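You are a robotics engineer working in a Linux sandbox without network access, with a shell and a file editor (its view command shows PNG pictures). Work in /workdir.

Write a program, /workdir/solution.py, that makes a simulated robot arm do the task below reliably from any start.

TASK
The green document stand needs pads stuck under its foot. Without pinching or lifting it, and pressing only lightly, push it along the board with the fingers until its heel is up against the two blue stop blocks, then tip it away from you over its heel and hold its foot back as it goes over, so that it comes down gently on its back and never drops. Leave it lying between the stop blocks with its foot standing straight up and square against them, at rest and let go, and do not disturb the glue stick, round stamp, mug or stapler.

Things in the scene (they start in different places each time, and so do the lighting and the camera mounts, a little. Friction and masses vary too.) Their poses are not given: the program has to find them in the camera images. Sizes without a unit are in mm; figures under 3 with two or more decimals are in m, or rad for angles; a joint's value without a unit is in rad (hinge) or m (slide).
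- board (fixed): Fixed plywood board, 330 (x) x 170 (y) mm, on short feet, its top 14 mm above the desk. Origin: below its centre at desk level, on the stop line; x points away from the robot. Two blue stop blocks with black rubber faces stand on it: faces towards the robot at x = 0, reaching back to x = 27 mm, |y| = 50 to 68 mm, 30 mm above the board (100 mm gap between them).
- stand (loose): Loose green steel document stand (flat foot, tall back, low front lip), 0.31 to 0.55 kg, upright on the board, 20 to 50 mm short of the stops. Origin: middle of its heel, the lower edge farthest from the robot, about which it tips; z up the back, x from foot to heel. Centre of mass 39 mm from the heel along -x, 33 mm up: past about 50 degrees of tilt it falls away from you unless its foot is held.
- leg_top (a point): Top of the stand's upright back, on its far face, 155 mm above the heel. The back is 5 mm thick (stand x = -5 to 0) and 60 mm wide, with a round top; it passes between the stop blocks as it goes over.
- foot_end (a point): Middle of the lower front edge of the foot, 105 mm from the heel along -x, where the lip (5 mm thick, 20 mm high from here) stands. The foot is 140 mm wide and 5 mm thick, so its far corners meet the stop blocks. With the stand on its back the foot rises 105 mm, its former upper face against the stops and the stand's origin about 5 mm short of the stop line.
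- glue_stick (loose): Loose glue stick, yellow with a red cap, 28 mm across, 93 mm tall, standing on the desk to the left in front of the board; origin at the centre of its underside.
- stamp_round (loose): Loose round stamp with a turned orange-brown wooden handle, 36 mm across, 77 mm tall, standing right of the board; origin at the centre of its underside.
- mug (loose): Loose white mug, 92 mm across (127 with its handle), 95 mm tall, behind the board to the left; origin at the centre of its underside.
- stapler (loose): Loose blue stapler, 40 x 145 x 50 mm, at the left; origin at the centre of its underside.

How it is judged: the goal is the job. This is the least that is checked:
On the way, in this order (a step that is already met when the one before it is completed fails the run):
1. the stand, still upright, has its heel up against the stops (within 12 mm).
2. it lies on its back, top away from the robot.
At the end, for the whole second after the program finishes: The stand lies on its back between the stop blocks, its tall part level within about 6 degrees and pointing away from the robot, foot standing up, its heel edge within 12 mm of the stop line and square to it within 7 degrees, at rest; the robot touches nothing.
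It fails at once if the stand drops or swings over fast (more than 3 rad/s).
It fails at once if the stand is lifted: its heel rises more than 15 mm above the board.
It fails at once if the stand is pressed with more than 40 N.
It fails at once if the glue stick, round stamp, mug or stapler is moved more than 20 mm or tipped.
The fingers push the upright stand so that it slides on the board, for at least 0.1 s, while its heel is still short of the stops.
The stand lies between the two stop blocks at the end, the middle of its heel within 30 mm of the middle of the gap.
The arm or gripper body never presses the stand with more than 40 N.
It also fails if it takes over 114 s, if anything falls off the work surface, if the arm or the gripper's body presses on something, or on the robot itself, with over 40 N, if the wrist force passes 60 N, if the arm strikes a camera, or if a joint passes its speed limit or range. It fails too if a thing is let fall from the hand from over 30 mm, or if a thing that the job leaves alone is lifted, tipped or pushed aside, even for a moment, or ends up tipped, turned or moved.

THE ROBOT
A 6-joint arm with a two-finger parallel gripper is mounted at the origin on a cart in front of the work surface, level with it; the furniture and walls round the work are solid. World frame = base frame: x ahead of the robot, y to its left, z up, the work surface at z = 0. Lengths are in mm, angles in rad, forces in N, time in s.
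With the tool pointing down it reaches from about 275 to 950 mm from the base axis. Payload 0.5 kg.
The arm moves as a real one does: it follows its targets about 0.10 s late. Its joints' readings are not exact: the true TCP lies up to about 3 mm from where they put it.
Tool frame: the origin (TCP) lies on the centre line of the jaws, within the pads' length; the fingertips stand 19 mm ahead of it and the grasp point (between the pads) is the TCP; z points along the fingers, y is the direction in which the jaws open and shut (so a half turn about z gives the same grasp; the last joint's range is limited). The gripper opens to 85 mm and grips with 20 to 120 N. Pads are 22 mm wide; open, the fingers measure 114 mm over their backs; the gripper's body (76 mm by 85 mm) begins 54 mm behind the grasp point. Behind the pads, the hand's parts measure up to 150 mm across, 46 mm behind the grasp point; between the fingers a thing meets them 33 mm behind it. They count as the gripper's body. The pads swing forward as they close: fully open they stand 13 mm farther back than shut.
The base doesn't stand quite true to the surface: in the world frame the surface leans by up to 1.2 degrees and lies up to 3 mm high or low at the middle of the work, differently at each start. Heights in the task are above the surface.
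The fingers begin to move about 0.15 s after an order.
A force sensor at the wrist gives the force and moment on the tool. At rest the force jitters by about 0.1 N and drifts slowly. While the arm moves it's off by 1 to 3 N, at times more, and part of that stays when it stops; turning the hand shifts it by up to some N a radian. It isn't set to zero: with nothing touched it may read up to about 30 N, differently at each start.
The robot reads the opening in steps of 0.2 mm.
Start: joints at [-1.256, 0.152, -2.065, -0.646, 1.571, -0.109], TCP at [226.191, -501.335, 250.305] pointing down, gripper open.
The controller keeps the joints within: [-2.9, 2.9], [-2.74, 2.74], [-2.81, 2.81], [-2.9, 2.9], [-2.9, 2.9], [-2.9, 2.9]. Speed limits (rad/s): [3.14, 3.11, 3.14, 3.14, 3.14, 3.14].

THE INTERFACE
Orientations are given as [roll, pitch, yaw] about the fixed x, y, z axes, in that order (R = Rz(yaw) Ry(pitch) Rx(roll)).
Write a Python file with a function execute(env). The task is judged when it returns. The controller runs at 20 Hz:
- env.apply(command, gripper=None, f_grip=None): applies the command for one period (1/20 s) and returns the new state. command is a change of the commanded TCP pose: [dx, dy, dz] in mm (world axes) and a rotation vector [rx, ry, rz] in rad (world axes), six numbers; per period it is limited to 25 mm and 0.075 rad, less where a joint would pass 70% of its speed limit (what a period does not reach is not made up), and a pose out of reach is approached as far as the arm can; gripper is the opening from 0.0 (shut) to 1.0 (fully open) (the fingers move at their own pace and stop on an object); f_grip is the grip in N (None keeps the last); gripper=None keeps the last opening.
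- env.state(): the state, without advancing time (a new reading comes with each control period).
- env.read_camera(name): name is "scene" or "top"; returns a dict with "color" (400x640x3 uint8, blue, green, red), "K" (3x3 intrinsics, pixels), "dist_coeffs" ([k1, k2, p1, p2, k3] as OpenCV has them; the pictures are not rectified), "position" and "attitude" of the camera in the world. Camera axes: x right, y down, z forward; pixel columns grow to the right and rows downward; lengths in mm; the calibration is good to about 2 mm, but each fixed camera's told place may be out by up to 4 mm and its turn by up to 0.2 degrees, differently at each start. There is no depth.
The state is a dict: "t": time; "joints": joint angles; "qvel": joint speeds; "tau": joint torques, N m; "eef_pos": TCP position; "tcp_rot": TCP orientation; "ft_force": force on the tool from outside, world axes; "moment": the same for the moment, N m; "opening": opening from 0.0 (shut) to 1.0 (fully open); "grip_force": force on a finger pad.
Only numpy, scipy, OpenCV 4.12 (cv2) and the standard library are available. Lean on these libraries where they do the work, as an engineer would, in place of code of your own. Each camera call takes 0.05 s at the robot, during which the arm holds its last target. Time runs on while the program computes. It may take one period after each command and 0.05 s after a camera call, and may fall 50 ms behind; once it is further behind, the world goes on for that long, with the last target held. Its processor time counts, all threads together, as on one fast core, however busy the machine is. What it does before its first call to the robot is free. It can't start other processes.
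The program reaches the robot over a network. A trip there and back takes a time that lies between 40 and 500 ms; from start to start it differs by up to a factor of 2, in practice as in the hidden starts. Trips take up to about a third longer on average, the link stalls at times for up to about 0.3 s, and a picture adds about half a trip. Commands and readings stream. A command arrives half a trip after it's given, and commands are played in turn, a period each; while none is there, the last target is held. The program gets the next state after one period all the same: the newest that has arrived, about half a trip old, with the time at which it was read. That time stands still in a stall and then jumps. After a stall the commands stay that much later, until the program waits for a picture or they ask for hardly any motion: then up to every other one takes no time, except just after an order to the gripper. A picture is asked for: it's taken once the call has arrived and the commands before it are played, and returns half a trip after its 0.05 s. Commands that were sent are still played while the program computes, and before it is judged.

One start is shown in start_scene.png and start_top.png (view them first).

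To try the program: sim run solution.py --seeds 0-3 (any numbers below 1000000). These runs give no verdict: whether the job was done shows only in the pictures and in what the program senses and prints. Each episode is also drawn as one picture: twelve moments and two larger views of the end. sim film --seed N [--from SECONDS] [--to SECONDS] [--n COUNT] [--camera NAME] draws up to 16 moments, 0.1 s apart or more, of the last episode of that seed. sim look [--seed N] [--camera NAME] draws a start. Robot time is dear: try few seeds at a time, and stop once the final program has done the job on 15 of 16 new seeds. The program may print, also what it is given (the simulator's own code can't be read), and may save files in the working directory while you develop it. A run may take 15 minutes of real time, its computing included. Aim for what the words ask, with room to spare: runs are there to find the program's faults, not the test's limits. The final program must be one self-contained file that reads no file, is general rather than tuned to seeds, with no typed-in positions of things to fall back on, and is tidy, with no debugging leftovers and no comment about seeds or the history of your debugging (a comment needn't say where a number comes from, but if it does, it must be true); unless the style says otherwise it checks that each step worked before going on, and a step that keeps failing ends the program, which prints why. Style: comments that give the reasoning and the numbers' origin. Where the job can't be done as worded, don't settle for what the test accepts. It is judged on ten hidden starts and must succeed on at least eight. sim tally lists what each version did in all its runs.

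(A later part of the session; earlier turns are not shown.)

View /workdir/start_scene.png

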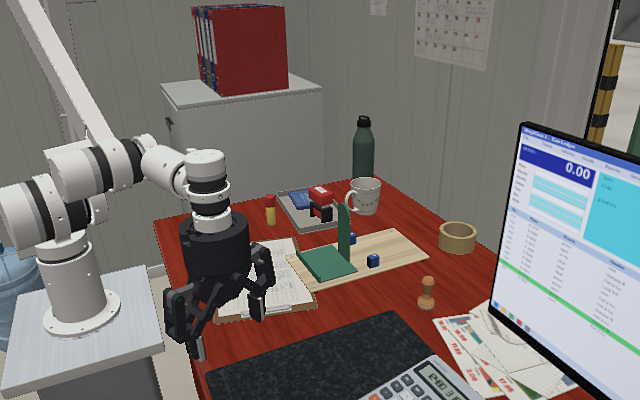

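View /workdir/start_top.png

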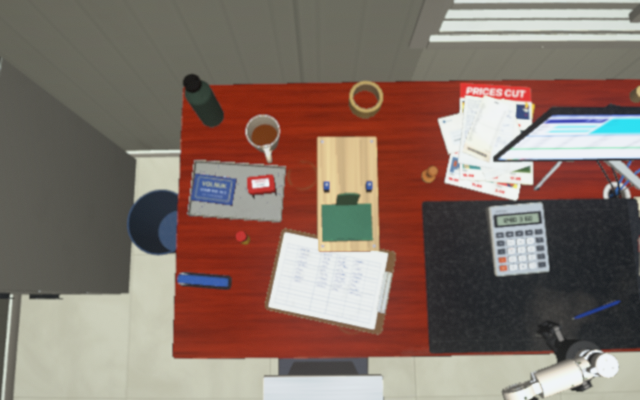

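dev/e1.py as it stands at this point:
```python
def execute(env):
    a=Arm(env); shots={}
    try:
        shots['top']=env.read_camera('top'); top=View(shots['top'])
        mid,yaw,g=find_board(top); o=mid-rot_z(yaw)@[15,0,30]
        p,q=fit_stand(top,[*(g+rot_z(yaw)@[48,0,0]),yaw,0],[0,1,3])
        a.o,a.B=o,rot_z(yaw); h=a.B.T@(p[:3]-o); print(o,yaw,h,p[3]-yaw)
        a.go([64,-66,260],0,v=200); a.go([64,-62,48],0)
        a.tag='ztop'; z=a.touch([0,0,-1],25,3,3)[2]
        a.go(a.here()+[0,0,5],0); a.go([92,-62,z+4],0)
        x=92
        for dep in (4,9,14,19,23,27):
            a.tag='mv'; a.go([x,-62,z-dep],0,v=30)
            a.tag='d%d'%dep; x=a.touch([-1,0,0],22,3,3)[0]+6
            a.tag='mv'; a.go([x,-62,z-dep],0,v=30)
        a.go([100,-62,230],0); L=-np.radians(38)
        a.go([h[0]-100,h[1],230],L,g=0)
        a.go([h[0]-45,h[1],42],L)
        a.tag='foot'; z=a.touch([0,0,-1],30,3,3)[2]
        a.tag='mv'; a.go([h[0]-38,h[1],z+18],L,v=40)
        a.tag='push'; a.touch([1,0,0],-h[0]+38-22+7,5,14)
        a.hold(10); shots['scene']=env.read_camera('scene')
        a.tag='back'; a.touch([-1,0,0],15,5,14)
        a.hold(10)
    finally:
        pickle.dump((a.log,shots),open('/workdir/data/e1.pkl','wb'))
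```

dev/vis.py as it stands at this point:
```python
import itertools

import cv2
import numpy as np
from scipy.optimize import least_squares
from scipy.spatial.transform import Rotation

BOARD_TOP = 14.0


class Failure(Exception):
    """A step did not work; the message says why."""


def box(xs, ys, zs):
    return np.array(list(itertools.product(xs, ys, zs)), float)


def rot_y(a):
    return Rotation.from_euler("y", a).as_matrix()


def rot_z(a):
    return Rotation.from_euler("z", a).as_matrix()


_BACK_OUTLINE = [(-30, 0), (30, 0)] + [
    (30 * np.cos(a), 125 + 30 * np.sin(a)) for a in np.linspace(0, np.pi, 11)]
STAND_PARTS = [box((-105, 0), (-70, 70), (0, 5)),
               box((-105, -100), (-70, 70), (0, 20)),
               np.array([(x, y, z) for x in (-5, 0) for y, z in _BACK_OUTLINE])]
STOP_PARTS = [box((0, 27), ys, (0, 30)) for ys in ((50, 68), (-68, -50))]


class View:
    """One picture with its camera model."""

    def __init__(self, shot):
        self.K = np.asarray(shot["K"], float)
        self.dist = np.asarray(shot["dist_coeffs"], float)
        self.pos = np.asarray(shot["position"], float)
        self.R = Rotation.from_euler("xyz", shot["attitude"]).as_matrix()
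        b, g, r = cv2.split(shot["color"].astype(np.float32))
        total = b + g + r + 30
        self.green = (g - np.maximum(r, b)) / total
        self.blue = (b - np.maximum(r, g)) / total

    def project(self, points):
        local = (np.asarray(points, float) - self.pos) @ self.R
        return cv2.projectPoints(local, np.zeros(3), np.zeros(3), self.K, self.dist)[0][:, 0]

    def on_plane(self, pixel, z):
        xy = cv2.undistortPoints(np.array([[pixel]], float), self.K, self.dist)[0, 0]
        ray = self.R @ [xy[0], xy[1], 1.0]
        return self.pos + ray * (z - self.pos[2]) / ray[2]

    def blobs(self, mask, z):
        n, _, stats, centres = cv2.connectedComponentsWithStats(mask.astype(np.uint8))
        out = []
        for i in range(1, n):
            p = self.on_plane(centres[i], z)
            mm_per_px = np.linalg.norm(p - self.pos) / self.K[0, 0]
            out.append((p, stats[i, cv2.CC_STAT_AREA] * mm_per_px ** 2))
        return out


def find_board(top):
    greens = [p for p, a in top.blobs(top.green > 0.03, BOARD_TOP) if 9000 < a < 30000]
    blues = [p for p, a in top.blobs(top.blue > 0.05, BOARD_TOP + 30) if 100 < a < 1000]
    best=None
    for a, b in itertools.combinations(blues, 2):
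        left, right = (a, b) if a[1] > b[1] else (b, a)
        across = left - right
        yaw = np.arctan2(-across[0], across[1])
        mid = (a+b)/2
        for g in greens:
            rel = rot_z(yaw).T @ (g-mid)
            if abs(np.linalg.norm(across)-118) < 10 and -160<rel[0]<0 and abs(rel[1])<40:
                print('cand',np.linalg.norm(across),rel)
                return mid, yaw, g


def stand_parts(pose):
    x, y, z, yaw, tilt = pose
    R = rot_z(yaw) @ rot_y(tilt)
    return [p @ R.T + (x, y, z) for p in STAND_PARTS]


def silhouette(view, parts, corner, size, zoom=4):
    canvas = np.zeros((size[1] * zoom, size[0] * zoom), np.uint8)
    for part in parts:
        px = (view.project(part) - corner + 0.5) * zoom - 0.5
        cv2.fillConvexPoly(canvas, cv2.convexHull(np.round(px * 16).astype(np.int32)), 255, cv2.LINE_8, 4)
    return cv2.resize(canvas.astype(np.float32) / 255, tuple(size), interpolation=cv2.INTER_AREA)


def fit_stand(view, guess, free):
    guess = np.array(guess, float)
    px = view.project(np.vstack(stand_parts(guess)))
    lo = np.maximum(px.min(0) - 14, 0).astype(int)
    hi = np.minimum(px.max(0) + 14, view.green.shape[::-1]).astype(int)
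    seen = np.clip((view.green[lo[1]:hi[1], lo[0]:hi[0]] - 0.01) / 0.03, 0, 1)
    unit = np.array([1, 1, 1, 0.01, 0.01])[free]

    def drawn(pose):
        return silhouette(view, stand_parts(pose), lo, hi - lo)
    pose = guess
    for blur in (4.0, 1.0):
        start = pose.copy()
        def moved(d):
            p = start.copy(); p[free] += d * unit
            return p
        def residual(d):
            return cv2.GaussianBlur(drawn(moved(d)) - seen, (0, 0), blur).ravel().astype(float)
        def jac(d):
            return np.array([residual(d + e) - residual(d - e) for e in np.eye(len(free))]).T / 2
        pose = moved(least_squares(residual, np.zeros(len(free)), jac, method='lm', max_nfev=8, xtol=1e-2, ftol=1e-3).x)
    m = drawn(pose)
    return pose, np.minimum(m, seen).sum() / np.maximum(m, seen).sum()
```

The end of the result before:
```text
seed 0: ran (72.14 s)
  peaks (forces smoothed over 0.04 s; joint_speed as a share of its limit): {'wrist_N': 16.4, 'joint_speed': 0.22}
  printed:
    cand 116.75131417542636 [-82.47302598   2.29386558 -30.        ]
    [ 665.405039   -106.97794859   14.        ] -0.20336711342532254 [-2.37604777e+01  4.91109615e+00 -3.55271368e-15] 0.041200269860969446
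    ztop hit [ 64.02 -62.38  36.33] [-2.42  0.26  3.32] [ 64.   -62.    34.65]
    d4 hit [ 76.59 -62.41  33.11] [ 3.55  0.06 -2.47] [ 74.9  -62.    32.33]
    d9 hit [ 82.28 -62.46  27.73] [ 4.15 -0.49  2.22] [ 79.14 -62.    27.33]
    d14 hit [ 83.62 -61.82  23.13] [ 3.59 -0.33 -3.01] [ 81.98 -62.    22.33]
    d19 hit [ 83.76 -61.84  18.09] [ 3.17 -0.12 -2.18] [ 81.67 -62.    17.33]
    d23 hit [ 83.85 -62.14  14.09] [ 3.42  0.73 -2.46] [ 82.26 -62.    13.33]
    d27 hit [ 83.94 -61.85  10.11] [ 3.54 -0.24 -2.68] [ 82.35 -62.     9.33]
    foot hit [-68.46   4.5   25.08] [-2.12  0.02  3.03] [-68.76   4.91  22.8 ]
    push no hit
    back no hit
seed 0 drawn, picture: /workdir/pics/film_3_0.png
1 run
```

```bash
cd /workdir; cat > dev/plot.py <<'E'
import numpy as np,cv2
def plot(t,panels,fn,W=1700,H=230):
    ims=[]
    for name,Y in panels:
        Y=np.array(Y,float).reshape(len(t),-1); im=np.full((H,W,3),255,np.uint8)
        lo,hi=np.nanmin(Y),np.nanmax(Y)+1e-6
        X=lambda v:60+(v-t[0])/(t[-1]-t[0])*(W-70); Z=lambda v:H-15-(v-lo)/(hi-lo)*(H-30)
        for v in np.linspace(lo,hi,7):
            cv2.line(im,(60,int(Z(v))),(W,int(Z(v))),(225,)*3); cv2.putText(im,'%.2f'%v,(0,int(Z(v))+4),0,.4,(0,0,0))
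        for v in range(int(t[0])+1,int(t[-1])+1,max(1,int((t[-1]-t[0])/25))):
            cv2.line(im,(int(X(v)),0),(int(X(v)),H),(225,)*3); cv2.putText(im,str(v),(int(X(v)),H-2),0,.4,(0,0,0))
        for k in range(Y.shape[1]):
            cv2.polylines(im,[np.c_[X(t),Z(Y[:,k])].astype(np.int32)],False,[(0,0,220),(0,160,0),(220,0,0),(0,150,200),(200,0,200),(0,0,0)][k],1,cv2.LINE_AA)
        cv2.putText(im,name,(70,14),0,.5,(0,0,0)); ims.append(im)
    cv2.imwrite(fn,np.vstack(ims))
E
cat > dev/p1.py <<'E'
import sys,pickle; sys.path.insert(0,'dev')
from plot import *
log,sh=pickle.load(open('data/e1.pkl','rb'))
A=lambda k:np.array([l[k] for l in log])
t=A('t'); f=A('f')-A('f')[0]; m=t>46
plot(t,[('f',f),('pos-cmd',np.clip(A('pos')-A('cmd'),-3,3)),('q',A('joints'))],'pics/a.png')
plot(t[m],[('f',f[m]),('pos-cmd',np.clip(A('pos')-A('cmd'),-3,3)[m]),('pos',np.clip(A('pos')[m],-80,80))],'pics/b.png')
cv2.imwrite('pics/a.png',np.vstack([cv2.imread('pics/a.png'),cv2.imread('pics/b.png')]))
E
python3 dev/p1.py
```

View /workdir/pics/a.png

View /workdir/pics/film_3_0.png

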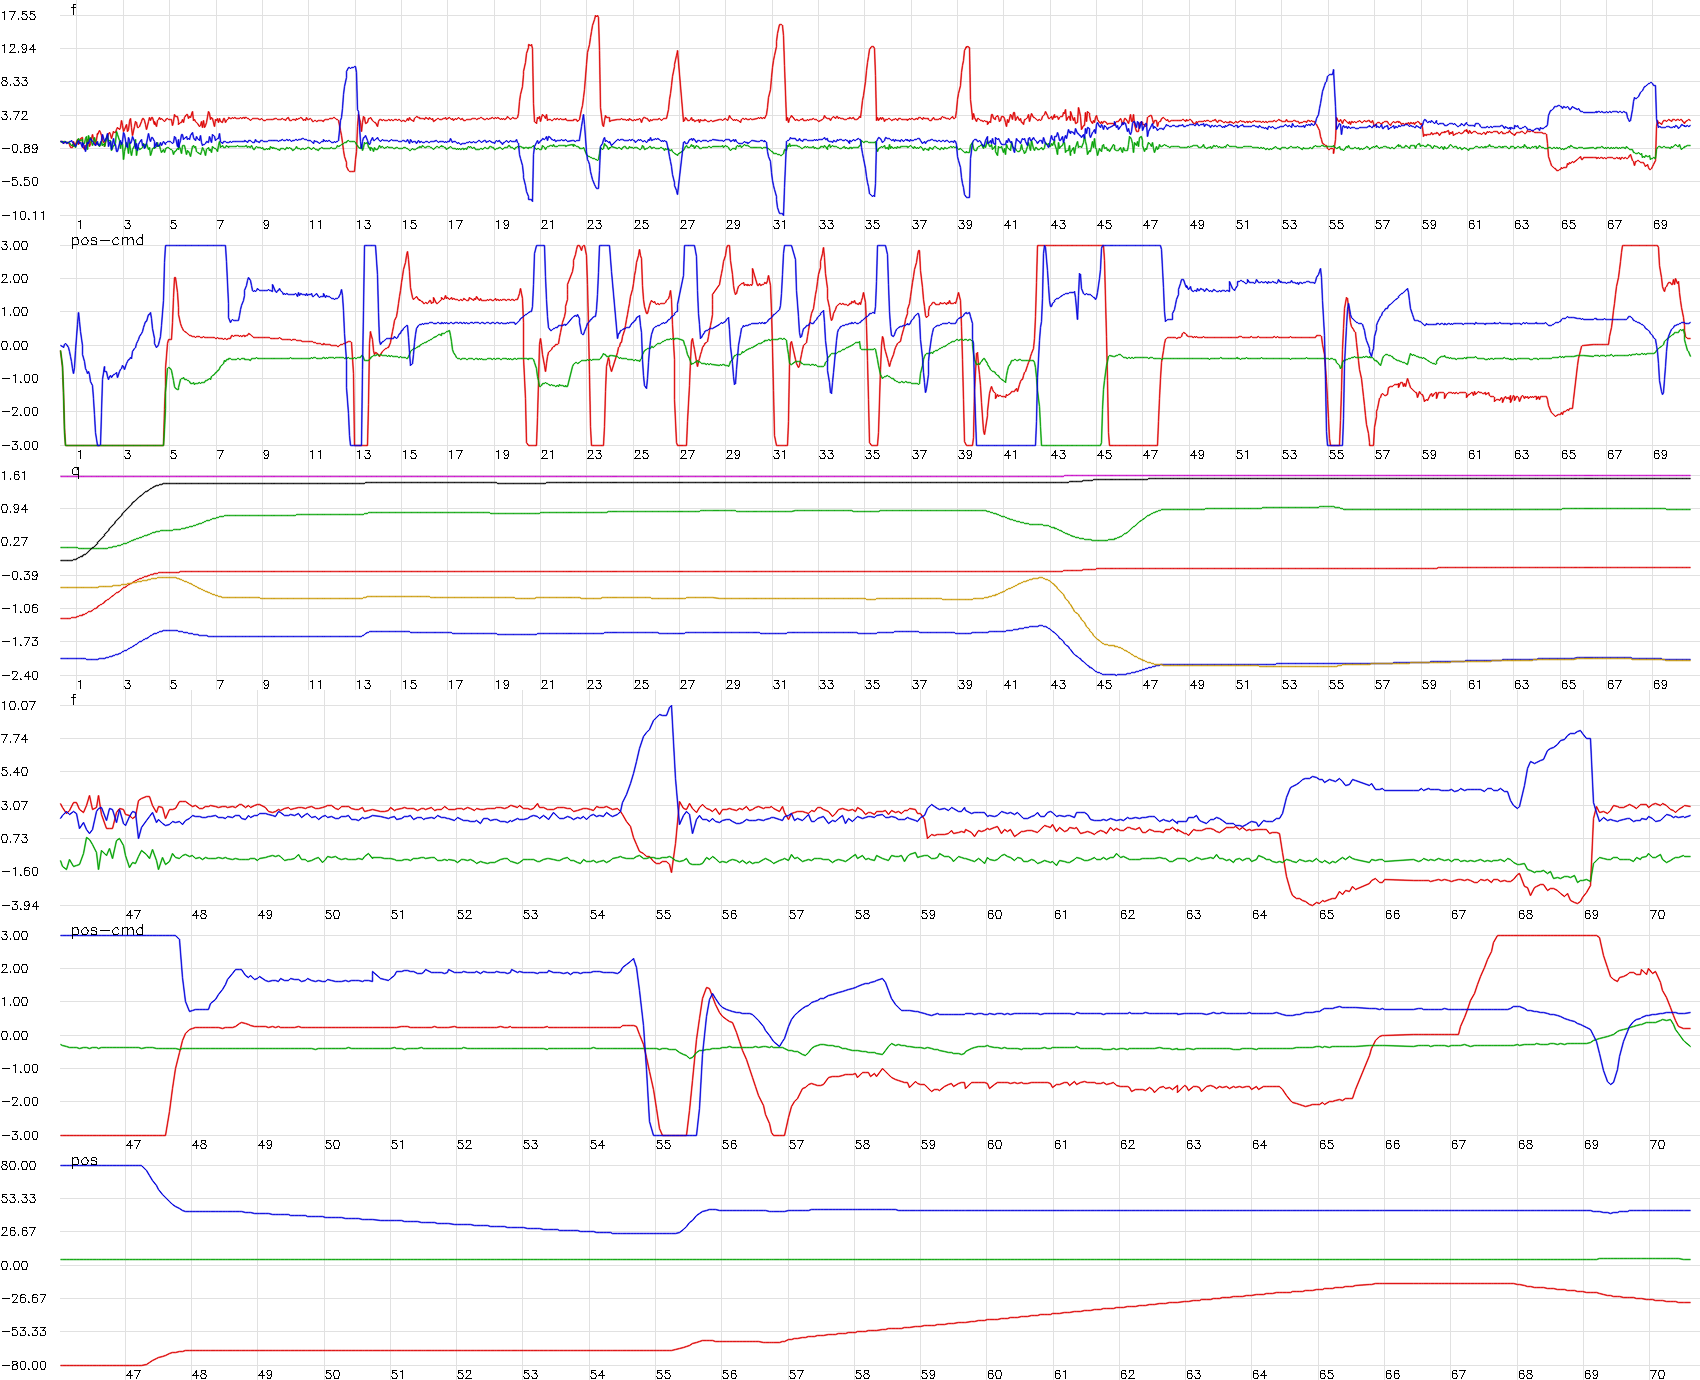

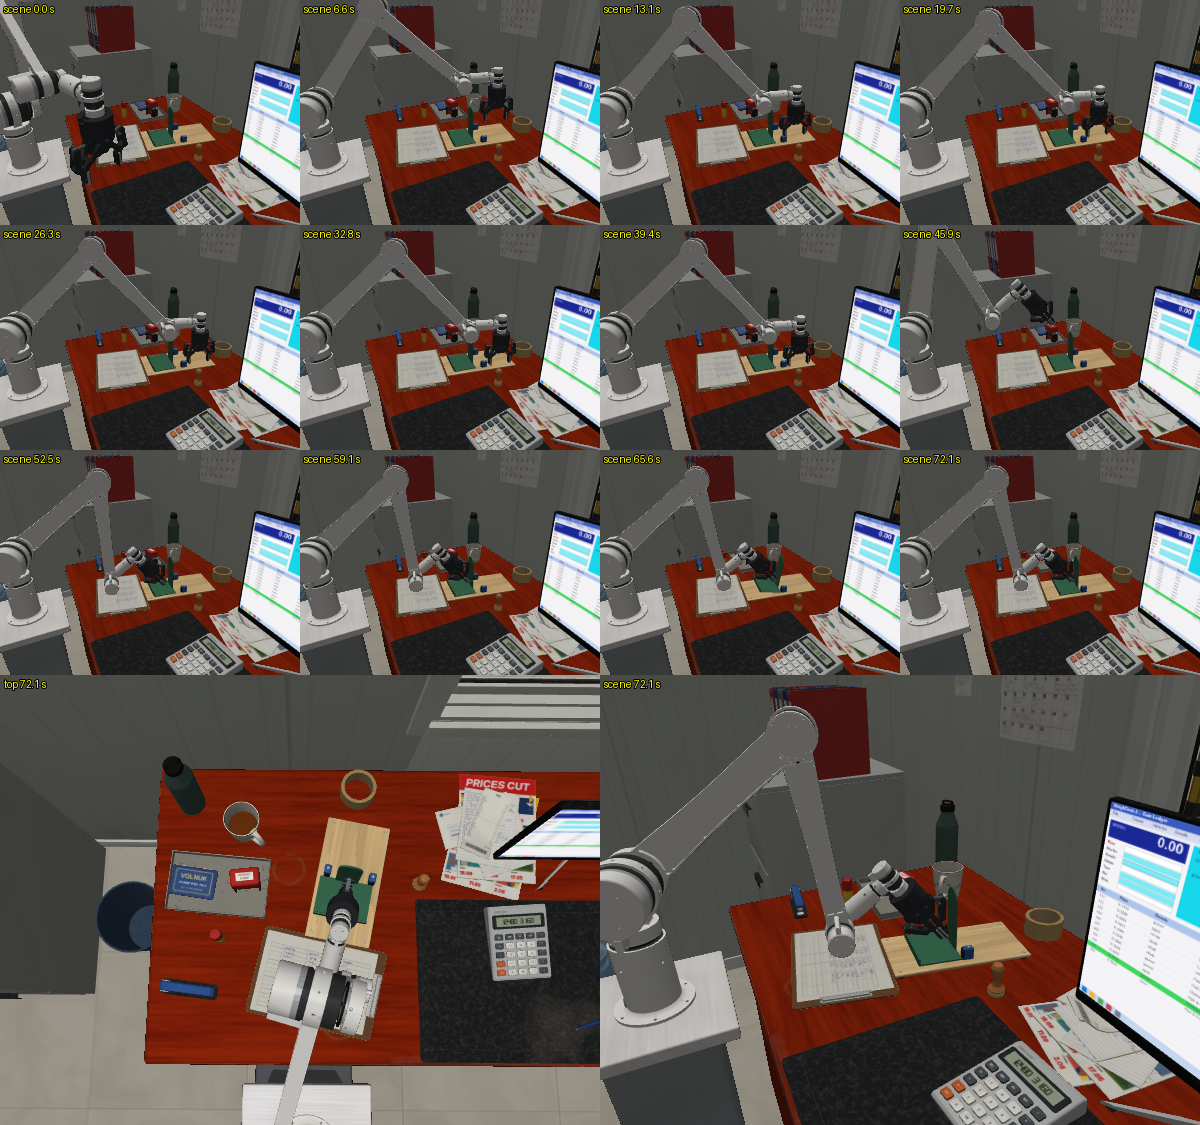

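```bash
cd /workdir; cat > dev/kin.py <<'E'
import sys,pickle; sys.path.insert(0,'dev')
from vis import *
np.set_printoptions(precision=2,suppress=True)
log,sh=pickle.load(open('data/e1.pkl','rb'))
q=np.array([l['joints'] for l in log]); P=np.array([l['eef_pos'] for l in log]); Z=Rotation.from_euler('xyz',[l['tcp_rot'] for l in log]).as_matrix()[:,:,2]
def cols(q,Z):
    r=np.c_[np.cos(q[:,0]),np.sin(q[:,0]),0*q[:,0]]; t=np.c_[-r[:,1],r[:,0],r[:,2]]; z=np.tile([0,0,1.],(len(q),1))
    d=lambda a:r*np.sin(a)[:,None]+z*np.cos(a)[:,None]
    return [z,d(q[:,1]),d(q[:,1]-q[:,2]),d(q[:,1]-q[:,2]+q[:,3]),t,Z]
C=cols(q,Z); A=np.stack([c.ravel() for c in C],1); x=np.linalg.lstsq(A,P.ravel(),rcond=None)[0]
print(x,np.abs(A@x-P.ravel()).max())
W=sum(C[i]*x[i] for i in range(3)); i=W[:,2].argmin(); print(W[i],P[i],W[-1],P[-1])
v=View(sh['scene']); im=cv2.resize(sh['scene']['color'],None,fx=5,fy=5,interpolation=cv2.INTER_CUBIC)
k=-70
for s in(-70,0,70):
  for R in (30,45):
    pts=[W[k]+C[4][k]*s+R*np.array([np.cos(a)*np.cos(q[k,0]),np.cos(a)*np.sin(q[k,0]),np.sin(a)]) for a in np.linspace(0,6.3,30)]
    cv2.polylines(im,[((v.project(pts)+.5)*5).astype(np.int32)],False,(255,0,255) if R==30 else (0,255,255))
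cv2.imwrite('pics/a.png',im[800:1700,900:2200])
E
python3 dev/kin.py
```

View /workdir/pics/a.png

```text
[259.58 436.74 409.65 153.6   59.96 194.35] 1.2505552149377763e-12
[349.99 -91.61  96.6 ] [599.65 -88.84  38.85] [387.82 -99.86 116.45] [637.13 -96.49  57.75]
```

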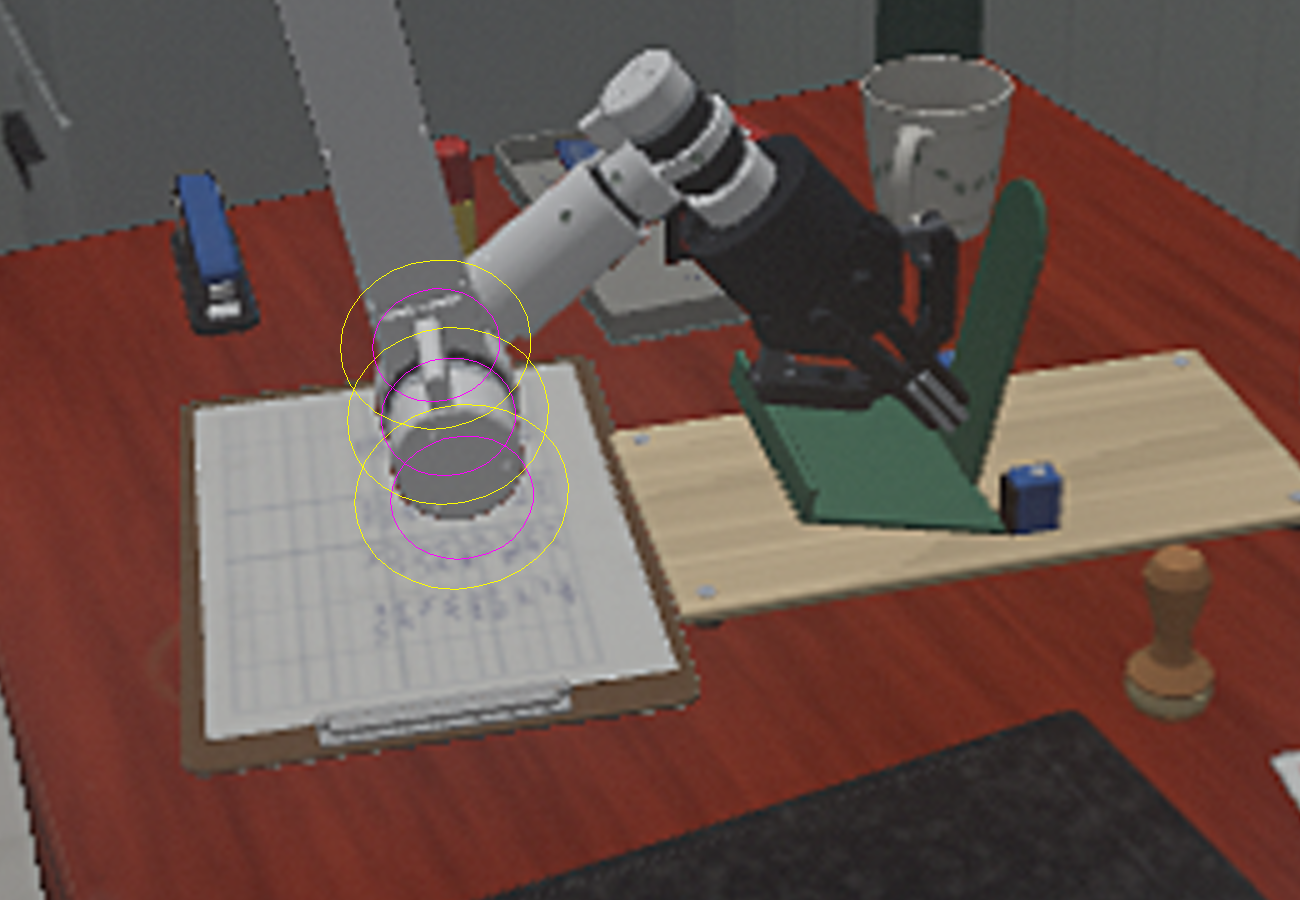

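```bash
cd /workdir; cat > solution.py <<'E'
"""Slide the document stand up to its stops and lay it gently on its back.

1. The cameras find the stops and the stand to within several mm.
2. The shut fingers feel for the top of the foot, then push low on the back until
   the heel is felt to meet the stops. These two touches place the tipping axis in
   the arm's own coordinates, free of the camera and joint-reading errors.
3. The open hand goes into the inside of the stand's L and turns with it about the
   heel. The front finger pushes the back; past the balance point the lip of the
   foot settles onto the outside of the rear finger, which lowers the stand.
   Nothing is ever between the jaws.
4. The shut fingers nudge the upright foot square against the stops.

Units are mm, rad, N and s. Unless it says otherwise, a position is in the board
frame: origin on the board's top in the middle of the stop line, x away from the
robot, z up. A tilt (stand) or lean (hand) is positive away from the robot.
"""
import itertools

import cv2
import numpy as np
from scipy.optimize import least_squares
from scipy.spatial.transform import Rotation

RATE = 20.0

# Board and stand, from the task's description.
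BOARD_TOP = 14.0
STOP_HEIGHT = 30.0
STOP_SPACING = 118.0                    # between the blocks' centres
STOP_BLUE_CENTRE = 15.0                 # x of the middle of a block's blue part
SHEET = 5.0                             # thickness of foot, back and lip
LIP = np.array([-100.0, 0.0, 20.0])     # the lip's inner top edge, stand frame

# Fingers. The reach and the span over the backs are from the description; the pad's
# thickness and the flat stretch (13 to at least 27 mm from the tip) were measured
# by touching a stop block.
TIP_SHUT, TIP_OPEN = 19.0, 6.0          # fingertip ahead of the TCP
PAD = 7.3
HALF_SPAN_TIP = 42.5 + PAD              # open: centre line to the tip's outer corner
HALF_SPAN_BACK = 57.0                   # open: centre line to the finger's flat back

# The shut hand widens at about 31 degrees from its tip, so this lean keeps the
# knuckles clear of an upright face and still above the lip.
PUSH_LEAN = np.radians(-38)
# At this height tipping takes 39/22 of the weight (5 N or more), well above sliding
# friction: the stand slides, and on the stops it yields instead of jamming.
PUSH_HEIGHT = 22.0
# Angle between the open hand and the back while tipping. It brings the lip onto the
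# flat of the rear finger and leaves that finger's tip 13 mm clear of the foot.
CAGE_ANGLE = np.radians(40)
# Contacts are about 10 N/mm stiff and the arm stops 0.3 to 0.8 s after the force
# rises, so a touch at this speed stays under 20 N.
TOUCH_SPEED = 2.0
SEARCH = 12.0       # worst sum of camera (4 mm, 0.2 degrees) and TCP (3 mm) errors
TIP_FORCE_LIMIT = 15.0                  # tipping needs under 3 N


class Failure(Exception):
    """A step did not work; the message says why."""


def rot_y(angle):
    return Rotation.from_euler("y", angle).as_matrix()


def rot_z(angle):
    return Rotation.from_euler("z", angle).as_matrix()


# ------------------------------------------------------------------------ seeing

def box(xs, ys, zs):
    return np.array(list(itertools.product(xs, ys, zs)), float)


BACK_OUTLINE = [(-30, 0), (30, 0)] + [
    (30 * np.cos(a), 125 + 30 * np.sin(a)) for a in np.linspace(0, np.pi, 11)]
STAND_PARTS = [box((-105, 0), (-70, 70), (0, 5)),
               box((-105, -100), (-70, 70), (0, 20)),
               np.array([(x, y, z) for x in (-5, 0) for y, z in BACK_OUTLINE])]
X, Y, YAW, TILT = range(4)              # a stand pose: heel x and y, yaw, tilt


class Frame:
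    """An upright frame placed in the world."""

    def __init__(self, origin, yaw):
        self.origin = np.array(origin, float)
        self.R = rot_z(yaw)

    def to_world(self, points):
        return np.asarray(points, float) @ self.R.T + self.origin

    def from_world(self, points):
        return (np.asarray(points, float) - self.origin) @ self.R


class View:
    """One picture, its camera model and its colour maps."""

    def __init__(self, shot):
        self.K = np.asarray(shot["K"], float)
        self.dist = np.asarray(shot["dist_coeffs"], float)
        self.position = np.asarray(shot["position"], float)
        self.R = Rotation.from_euler("xyz", shot["attitude"]).as_matrix()
        # Colour ratios hardly change with the lighting; the 30 quiets dark pixels.
        b, g, r = cv2.split(shot["color"].astype(np.float32))
        total = b + g + r + 30
        self.green = (g - np.maximum(r, b)) / total
        self.blue = (b - np.maximum(r, g)) / total
        # The black hand and the blue stops may hide parts of the stand.
        black = (shot["color"].max(axis=2) < 65) & (self.green < 0.015)
        self.hidden = black | (self.blue > 0.05)

    def project(self, points):
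        local = (points - self.position) @ self.R
        return cv2.projectPoints(local, np.zeros(3), np.zeros(3), self.K, self.dist)[0][:, 0]

    def blobs(self, mask, height, min_area, max_area):
        """World centres, at `height`, of the mask's patches of that size (mm^2)."""
        _, _, stats, centres = cv2.connectedComponentsWithStats(mask.astype(np.uint8))
        found = []
        for area, centre in zip(stats[1:, cv2.CC_STAT_AREA], centres[1:]):
            if area < 5:
                continue
            x, y = cv2.undistortPoints(centre.reshape(1, 1, 2), self.K, self.dist)[0, 0]
            ray = self.R @ [x, y, 1.0]
            depth = (height - self.position[2]) / ray[2]
            if min_area < area * (depth / self.K[0, 0]) ** 2 < max_area:
                found.append(self.position + depth * ray)
        return found


def find_board(top):
    """The board's frame and a rough stand pose: two blue patches the stops' spacing
    apart, with a green patch the size of the foot in front of them."""
    greens = top.blobs(top.green > 0.025, BOARD_TOP, 9000, 30000)
    blues = top.blobs(top.blue > 0.05, BOARD_TOP + STOP_HEIGHT, 80, 1000)
    for pair, green in itertools.product(itertools.combinations(blues, 2), greens):
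        right, left = sorted(pair, key=lambda p: p[1])
        across = left - right
        yaw = np.arctan2(-across[0], across[1])
        origin = (left + right) / 2 - rot_z(yaw) @ [STOP_BLUE_CENTRE, 0, STOP_HEIGHT]
        board = Frame(origin, yaw)
        x, y, _ = board.from_world(green)
        if abs(np.linalg.norm(across) - STOP_SPACING) < 8 and -140 < x < -30 and abs(y) < 40:
            return board, np.array([x + 105 / 2, y, 0.0, 0.0])
    return None


def fit_stand(view, board, guess, free):
    """Fit the stand's silhouette to the green in a picture, varying the pose's
    `free` entries. Returns the pose and the overlap (1 is perfect)."""
    def outlines(pose):
        R = rot_z(pose[YAW]) @ rot_y(pose[TILT])
        return [view.project(board.to_world(part @ R.T + [pose[X], pose[Y], 0]))
                for part in STAND_PARTS]

    pose = np.array(guess, float)
    pixels = np.vstack(outlines(pose))
    low = np.maximum(pixels.min(axis=0) - 14, 0).astype(int)
    high = np.minimum(pixels.max(axis=0) + 14, view.green.shape[::-1]).astype(int)
    window = np.s_[low[1]:high[1], low[0]:high[0]]
    visible = ~view.hidden[window]
    seen = np.clip((view.green[window] - 0.005) / 0.03, 0, 1) * visible
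    zoom = 4                                        # drawn finer for sub-pixel edges

    def draw(pose):
        canvas = np.zeros(np.multiply(seen.shape, zoom), np.uint8)
        for outline in outlines(pose):
            fine = (outline - low + 0.5) * zoom - 0.5
            hull = cv2.convexHull(np.round(fine * 16).astype(np.int32))
            cv2.fillConvexPoly(canvas, hull, 255, shift=4)
        return cv2.resize(canvas, seen.shape[::-1], interpolation=cv2.INTER_AREA) / 255.0

    # One unit of each unknown moves the outline by about 1 mm.
    units = np.diag([1.0, 1.0, 0.01, 0.01])[free]

    def residual(step, start, blur):
        drawn = draw(start + step @ units)
        error = cv2.GaussianBlur((drawn - seen) * visible, (0, 0), blur).ravel()
        # The colour threshold thins or fattens the shape all round; discount that.
        rim = np.hypot(*np.gradient(drawn)) * visible
        rim = cv2.GaussianBlur(rim, (0, 0), blur).ravel()
        return error - rim * np.clip(error @ rim / (rim @ rim + 1e-9), -1, 1)

    def jacobian(step, *args):
        return np.transpose([residual(step + e, *args) - residual(step - e, *args)
                             for e in np.eye(len(free))]) / 2

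    for blur in (4.0, 1.0):
        step = least_squares(residual, np.zeros(len(free)), jacobian, method="lm",
                             args=(pose, blur), max_nfev=8, xtol=1e-2, ftol=1e-3).x
        pose = pose + step @ units
    drawn = draw(pose) * visible
    return pose, np.minimum(drawn, seen).sum() / max(np.maximum(drawn, seen).sum(), 1.0)


def describe(pose):
    return "heel at x %.1f, y %.1f mm, yaw %.1f, tilt %.1f degrees" % (
        pose[X], pose[Y], *np.degrees(pose[YAW:]))


class Cameras:
    """Finds the board and the stand from above, then follows the stand from the
    side, where the arm hides little of it."""

    def __init__(self, env):
        self.env = env
        for _ in range(3):
            top = View(env.read_camera("top"))
            found = find_board(top)
            if found is None:
                continue
            self.board, guess = found
            self.start, overlap = fit_stand(top, self.board, guess, [X, Y, YAW])
            if overlap > 0.75:
                break
        else:
            raise Failure("the top camera does not show the stand in front of two stops")
        # The cameras disagree by some mm; the stand, seen by both, ties them together.
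        self.side_board = self.board
        side = self.look(self.start, [X, Y])
        self.side_board = Frame(self.board.to_world([*(side - self.start)[:2], 0]), 0.0)
        self.side_board.R = self.board.R

    def look(self, guess, free=(X, Y, YAW, TILT)):
        for _ in range(3):
            view = View(self.env.read_camera("scene"))
            guess, overlap = fit_stand(view, self.side_board, guess, list(free))
            if overlap > 0.65:
                return guess
        raise Failure("the scene camera does not show the stand where it should be")


# ------------------------------------------------------------------------ moving

# Fingers down, the jaws opening along the frame's x axis.
HAND_DOWN = rot_z(-np.pi / 2) @ np.diag([1.0, -1.0, -1.0])


class Arm:
    """Streams TCP poses given in `frame`, and keeps the readings that come back."""

    def __init__(self, env, frame):
        self.env, self.frame = env, frame
        self.state = env.state()
        self.forces = []
        self.adopt_reading()

    def adopt_reading(self):
        """Commands are increments, so their sum needs a start: the pose at rest."""
        self.target = np.array(self.state["eef_pos"], float)
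        self.attitude = Rotation.from_euler("xyz", self.state["tcp_rot"])

    @property
    def commanded(self):
        return self.frame.from_world(self.target)

    @property
    def measured(self):
        return self.frame.from_world(self.state["eef_pos"])

    def force(self, first=-2, last=None):
        """Mean force over a slice of the readings so far."""
        return np.mean(self.forces[first:last], axis=0)

    def leaning(self, lean):
        return Rotation.from_matrix(self.frame.R @ rot_y(lean) @ HAND_DOWN)

    def step(self, position, attitude, gripper=None):
        target = self.frame.to_world(position)
        turn = (attitude * self.attitude.inv()).as_rotvec()
        read_at = self.state["t"]
        self.state = self.env.apply(np.r_[target - self.target, turn], gripper, 20.0)
        self.target, self.attitude = target, attitude
        if self.state["t"] > read_at or not self.forces:    # a stall repeats old readings
            self.forces.append(np.asarray(self.state["ft_force"]) @ self.frame.R)

    def settle(self):
        """Hold until six new readings in a row show the arm at rest on its target."""
        trail = []
        for _ in range(int(4 * RATE)):
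            count = len(self.forces)
            self.step(self.commanded, self.attitude)
            if len(self.forces) > count:
                trail = trail[-5:] + [self.measured]
            if (len(trail) == 6 and np.ptp(trail, axis=0).max() < 0.3
                    and np.linalg.norm(self.measured - self.commanded) < 4):
                return
        raise Failure("the arm does not come to rest on its target")

    def move(self, position, lean, speed=120.0, gripper=None):
        """A straight, eased move; it peaks at 1.5 times `speed` and at 0.9 rad/s,
        inside the controller's limits, so that no increment is cut short."""
        start, attitude = self.commanded, self.attitude
        shift = np.asarray(position, float) - start
        turn = (self.leaning(lean) * attitude.inv()).as_rotvec()
        seconds = max(np.linalg.norm(shift) / speed, np.linalg.norm(turn) / 0.6, 0.4)
        for u in np.linspace(0, 1, int(seconds * RATE) + 1)[1:]:
            eased = u * u * (3 - 2 * u)
            self.step(start + eased * shift, Rotation.from_rotvec(eased * turn) * attitude,
                      gripper)

    def set_fingers(self, opening):
        for _ in range(int(3 * RATE)):
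            self.step(self.commanded, self.attitude, opening)
            if abs(self.state["opening"] - opening) < 0.02:
                return
        raise Failure("the fingers do not reach the opening %.0f" % opening)

    def feel(self, direction, distance, speed_at, rise, level):
        """Advance until the resistance has both passed `level` and grown by `rise`
        within a second, which steady sliding friction and sensor drift do not do.
        Backs off and returns the TCP's place at the contact; None if there was none.
        `speed_at` gives the speed for a commanded position."""
        direction = np.asarray(direction, float)
        self.settle()
        start, unloaded, first = self.commanded, self.force(-5), len(self.forces) - 5
        while (self.commanded - start) @ direction < distance:
            advance = direction * speed_at(self.commanded) / RATE
            self.step(self.commanded + advance, self.attitude)
            earlier = max(first, len(self.forces) - 22)
            load = (unloaded - self.force()) @ direction
            growth = (self.force(earlier, earlier + 5) - self.force()) @ direction
            if (load > level and growth > rise) or load > level + 6:
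                contact = self.measured - direction * load / 20     # 20 N/mm past the joints
                for back in np.linspace(self.commanded, contact - 3 * direction, 9)[1:]:
                    self.step(back, self.attitude)
                return contact
        return None


# ----------------------------------------------------------------------- the job

# From the TCP to the shut, leaning fingertips' foremost and lowest edges.
PUSH_EDGE = rot_y(PUSH_LEAN) @ [PAD, 0, -TIP_SHUT]
LOW_EDGE = rot_y(PUSH_LEAN) @ [-PAD, 0, -TIP_SHUT]


def correct_frame(arm, axis, error):
    """Shift the arm's idea of the board along one axis, as a touch has shown."""
    arm.frame = Frame(arm.frame.to_world(np.eye(3)[axis] * error), arm.frame.yaw)


def feel_foot(arm, stand):
    """Come down in front of the back and touch the foot to learn the board's height."""
    arm.move([stand[X] - 130, stand[Y], 220], 0.0, speed=170, gripper=0.0)
    arm.set_fingers(0.0)
    above = np.array([stand[X] - 40, stand[Y], SHEET + SEARCH]) - LOW_EDGE
    arm.move(above + [-10, 0, 40], PUSH_LEAN)
    arm.move(above, PUSH_LEAN, speed=50)
    arm.settle()
    arm.adopt_reading()
    contact = arm.feel([0, 0, -1], 2 * SEARCH, lambda _: TOUCH_SPEED, rise=1.5, level=1.5)
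    if contact is None:
        raise Failure("the fingers did not find the top of the foot")
    correct_frame(arm, 2, contact[2] + LOW_EDGE[2] - SHEET)


def push_to_stops(arm, cameras):
    """Slide the upright stand until the stops are felt, and learn where they are."""
    stand = cameras.start
    at_stops = -SHEET - PUSH_EDGE[0]                # the TCP's x with the heel on the stops
    for _ in range(3):
        start = np.array([stand[X] - SHEET - SEARCH, stand[Y], PUSH_HEIGHT]) - PUSH_EDGE
        arm.move(start, PUSH_LEAN, speed=30)
        contact = arm.feel([1, 0, 0], at_stops + SEARCH - start[0],
                           lambda p: 8.0 if p[0] < at_stops - SEARCH else 3.0,
                           rise=1.8, level=4.0)
        arm.move(arm.commanded - [15, 0, 0], PUSH_LEAN, speed=25)
        arm.settle()
        reached = SEARCH if contact is None else contact[0] - at_stops
        stand = cameras.look([min(reached, 0.0), stand[Y], 0.0, 0.0])
        print("pushed:", describe(stand))
        if (contact is not None and abs(stand[X]) < 6
                and np.abs(stand[YAW:]).max() < np.radians(5)):
            correct_frame(arm, 0, reached)
            return stand
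    raise Failure("the stand would not go up against the stops: " + describe(stand))


def cage_position(y, tilt, lean, depth, gap):
    """The TCP's place that puts the lip `gap` behind the rear finger and `depth` up
    from its tip. The foot's upper corners bear on the stops, so the heel backs away
    by up to the foot's thickness as the stand turns."""
    lip = rot_y(tilt) @ LIP + [-SHEET * np.sin(min(tilt, np.pi / 2)), y, 0]
    return lip + rot_y(lean) @ [HALF_SPAN_BACK + gap, 0, TIP_OPEN - depth]


def pushing(tilt, gap):
    """(tilt, lean, depth, gap) with the front fingertip on the stand's back."""
    across = HALF_SPAN_TIP + HALF_SPAN_BACK + gap
    depth = (-SHEET - LIP[0] - across * np.cos(CAGE_ANGLE)) / np.sin(CAGE_ANGLE)
    return np.array([tilt, tilt - CAGE_ANGLE, depth, gap])


def sweep(arm, y, start, end, rate):
    """Turn with the stand from one (tilt, lean, depth, gap) to another."""
    for pose in np.linspace(start, end, int((end[0] - start[0]) / rate * RATE) + 1)[1:]:
        arm.step(cage_position(y, *pose), arm.leaning(pose[1]))
        load = np.linalg.norm(arm.force() - arm.unloaded)
        if load > TIP_FORCE_LIMIT:
            raise Failure("the stand jams at a tilt of %.0f degrees (%.0f N)"
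                          % (np.degrees(pose[0]), load))


def lay_down(arm, cameras, stand):
    """Tip the stand over its heel and lower it onto its back."""
    y = stand[Y]
    # The hand enters with room to spare and narrows the gap to 3 mm, about 2 degrees
    # of free swing, before the balance point at 50 degrees. By 60 degrees the stand's
    # weight has overcome the friction at its heel and the lip rests on the finger.
    entry = pushing(np.radians(-6), 10.0)
    narrowed = pushing(np.radians(42), 3.0)
    over = pushing(np.radians(60), 3.0)
    # Holding the foot back also drags the heel towards the robot. The lip is the
    # longest lever there is, and a finger that turns upright and slides down it adds
    # friction that presses the heel onto the board.
    flat = np.array([np.pi / 2, 0.0, 25.0, 0.0])
    clear = flat + [np.radians(6), 0.0, 0.0, 0.0]

    inside = cage_position(y, 0.0, -CAGE_ANGLE, *pushing(0.0, 10.0)[2:]) - [4, 0, 0]
    outside = inside + rot_y(-CAGE_ANGLE) @ [0, 0, 35]
    arm.move(outside, -CAGE_ANGLE, speed=60)
    arm.set_fingers(1.0)
    arm.move(inside, -CAGE_ANGLE, speed=30)
    arm.settle()
    arm.unloaded = arm.force(-5)
    entry = pushing(0.0, 10.0)
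    arm.move(cage_position(y, *entry), entry[1], speed=8)
    sweep(arm, y, entry, narrowed, 0.15)
    sweep(arm, y, narrowed, over, 0.07)
    arm.settle()
    stand = cameras.look([-SHEET * np.sin(over[0]), y, 0.0, over[0]], [X, TILT])
    print("over the balance point:", describe(stand))
    if not np.radians(55) < stand[TILT] < np.radians(72):
        raise Failure("the stand is not resting on the rear finger: " + describe(stand))
    sweep(arm, y, over, flat, 0.08)
    sweep(arm, y, flat, clear, 0.08)

    arm.move(arm.commanded + [15, 0, 0], 0.0, speed=30)
    arm.move(arm.commanded + [0, 0, 80], 0.0)
    arm.settle()
    stand = cameras.look([-SHEET, y, 0.0, np.pi / 2])
    print("laid down:", describe(stand))
    if abs(stand[TILT] - np.pi / 2) > np.radians(6):
        raise Failure("the stand is not lying on its back: " + describe(stand))
    return stand


def square_up(arm, cameras, stand):
    """Push the upright foot, below the stops' tops, flat against them."""
    at_stops = -SHEET - PUSH_EDGE[0]
    for _ in range(2):
        start = np.array([stand[X] - 10, stand[Y], PUSH_HEIGHT]) - PUSH_EDGE
        aloft = [start[0] - 70, stand[Y], 160]      # the foot now stands 105 mm tall
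        arm.move(aloft, 0.0, gripper=0.0)
        arm.set_fingers(0.0)
        arm.move(start + [-20, 0, 20], PUSH_LEAN)
        arm.move(start, PUSH_LEAN, speed=40)
        contact = arm.feel([1, 0, 0], at_stops + 4 - start[0],
                           lambda p: 6.0 if p[0] < at_stops - 5 else TOUCH_SPEED,
                           rise=1.8, level=4.0)
        arm.move(start + [-20, 0, 20], PUSH_LEAN, speed=50)
        arm.move(aloft, 0.0)
        arm.settle()
        stand = cameras.look([-SHEET, stand[Y], 0.0, np.pi / 2])
        print("squared up:", describe(stand))
        if (contact is not None and abs(contact[0] - at_stops) < 4 and abs(stand[Y]) < 20
                and np.abs(stand[YAW:] - [0, np.pi / 2]).max() < np.radians(5)):
            return
    raise Failure("the foot would not go square against the stops: " + describe(stand))


def execute(env):
    try:
        cameras = Cameras(env)
        print("found:", describe(cameras.start))
        arm = Arm(env, cameras.board)
        feel_foot(arm, cameras.start)
        stand = push_to_stops(arm, cameras)
        stand = lay_down(arm, cameras, stand)
        square_up(arm, cameras, stand)
        print("done: the stand lies on its back against the stops")
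    except Failure as failure:
        print("stopped:", failure)
E
python3 - <<'E'
s=open('/workdir/solution.py').read()
s=s.replace('''        self.origin = np.array(origin, float)
        self.R = rot_z(yaw)
''','''        self.origin, self.yaw = np.array(origin, float), yaw
        self.R = rot_z(yaw)

    def shifted(self, shift):
        return Frame(self.to_world(shift), self.yaw)
''')
s=s.replace('''Frame(self.board.to_world([*(side - self.start)[:2], 0]), 0.0)
        self.side_board.R = self.board.R''','''self.board.shifted([*(side - self.start)[:2], 0])''')
s=s.replace('''def correct_frame(arm, axis, error):
    """Shift the arm's idea of the board along one axis, as a touch has shown."""
    arm.frame = Frame(arm.frame.to_world(np.eye(3)[axis] * error), arm.frame.yaw)


''','')
s=s.replace("correct_frame(arm, 2, contact[2] + LOW_EDGE[2] - SHEET)","arm.frame = arm.frame.shifted([0, 0, contact[2] + LOW_EDGE[2] - SHEET])")
s=s.replace("correct_frame(arm, 0, reached)","arm.frame = arm.frame.shifted([reached, 0, 0])")
s=s.replace("    entry = pushing(np.radians(-6), 10.0)\n","    entry = pushing(0.0, 10.0)\n").replace("    arm.unloaded = arm.force(-5)\n    entry = pushing(0.0, 10.0)\n","    arm.unloaded = arm.force(-5)\n")
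s=s.replace("cage_position(y, 0.0, -CAGE_ANGLE, *pushing(0.0, 10.0)[2:])","cage_position(y, *entry)")
open('/workdir/solution.py','w').write(s)
E
cat > dev/wrap.py <<'E'

# ---- development logging wrapper
import pickle as _pk, builtins as _b
_execute=execute; _L=[]; _S=[]; _E=[]; _A=[]
_step=Arm.step
def _st(self,*a,**k):
    _step(self,*a,**k); _A[:]=[self]
    _L.append(dict(self.state,cmd=self.commanded,pos=self.measured,f=self.forces[-1],fn=[f for f in _stack()]))
def _stack():
    import sys
    f=sys._getframe(2)
    while f: yield f.f_code.co_name; f=f.f_back
Arm.step=_st
_fit=fit_stand
def fit_stand(v,b,g,fr):
    r=_fit(v,b,g,fr); _E.append((b.origin,b.yaw,np.array(g),fr,r)); return r
class _Env:
    def __init__(s,e): s.e=e
    def apply(s,*a,**k): return s.e.apply(*a,**k)
    def state(s): return s.e.state()
    def read_camera(s,n):
        c=s.e.read_camera(n); _S.append((n,s.e.state()['t'],c)); return c
def execute(env):
    try: _execute(_Env(env))
    finally:
        print('overlaps',[round(float(e[-1][1]),2) for e in _E])
        print('board',_E[0][0].round(1),np.degrees(_E[0][1]).round(1),'corr',((_A[0].frame.origin-_E[0][0])@_A[0].frame.R).round(1) if _A else None)
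        name='%d_%d'%(_E[0][0][0]*10,_E[0][0][1]*10); print('log',name)
        _pk.dump((_L,_S,_E),open('/workdir/data/r%s.pkl'%name,'wb'))
E
cat > dev/go.sh <<'E'
cd /workdir; cat solution.py dev/wrap.py > dev/logged.py; sim run dev/logged.py --seeds $1
E
bash dev/go.sh 0
```

```text
seed 0: ran (69.43 s, 0.46 s of it while the program computed)
  peaks (forces smoothed over 0.04 s; joint_speed as a share of its limit): {'wrist_N': 11.66, 'joint_speed': 0.61}
  printed:
    found: heel at x -23.8, y 4.6 mm, yaw 2.2, tilt 0.0 degrees
    pushed: heel at x 2.2, y 2.3 mm, yaw 0.2, tilt 0.8 degrees
    over the balance point: heel at x -0.7, y 2.3 mm, yaw 0.0, tilt 63.4 degrees
    laid down: heel at x -36.7, y 5.6 mm, yaw -2.3, tilt 90.1 degrees
    squared up: heel at x -0.9, y 4.8 mm, yaw -0.3, tilt 90.1 degrees
    done: the stand lies on its back against the stops
    overlaps [0.91, 0.93, 0.9, 0.88, 0.88, 0.88]
    board [ 665.4 -107.    14. ] -11.7 corr [ 0.5 -0.   0.8]
    log 6654_-1069
seed 0 drawn, picture: /workdir/pics/film_4_0.png
1 run
```

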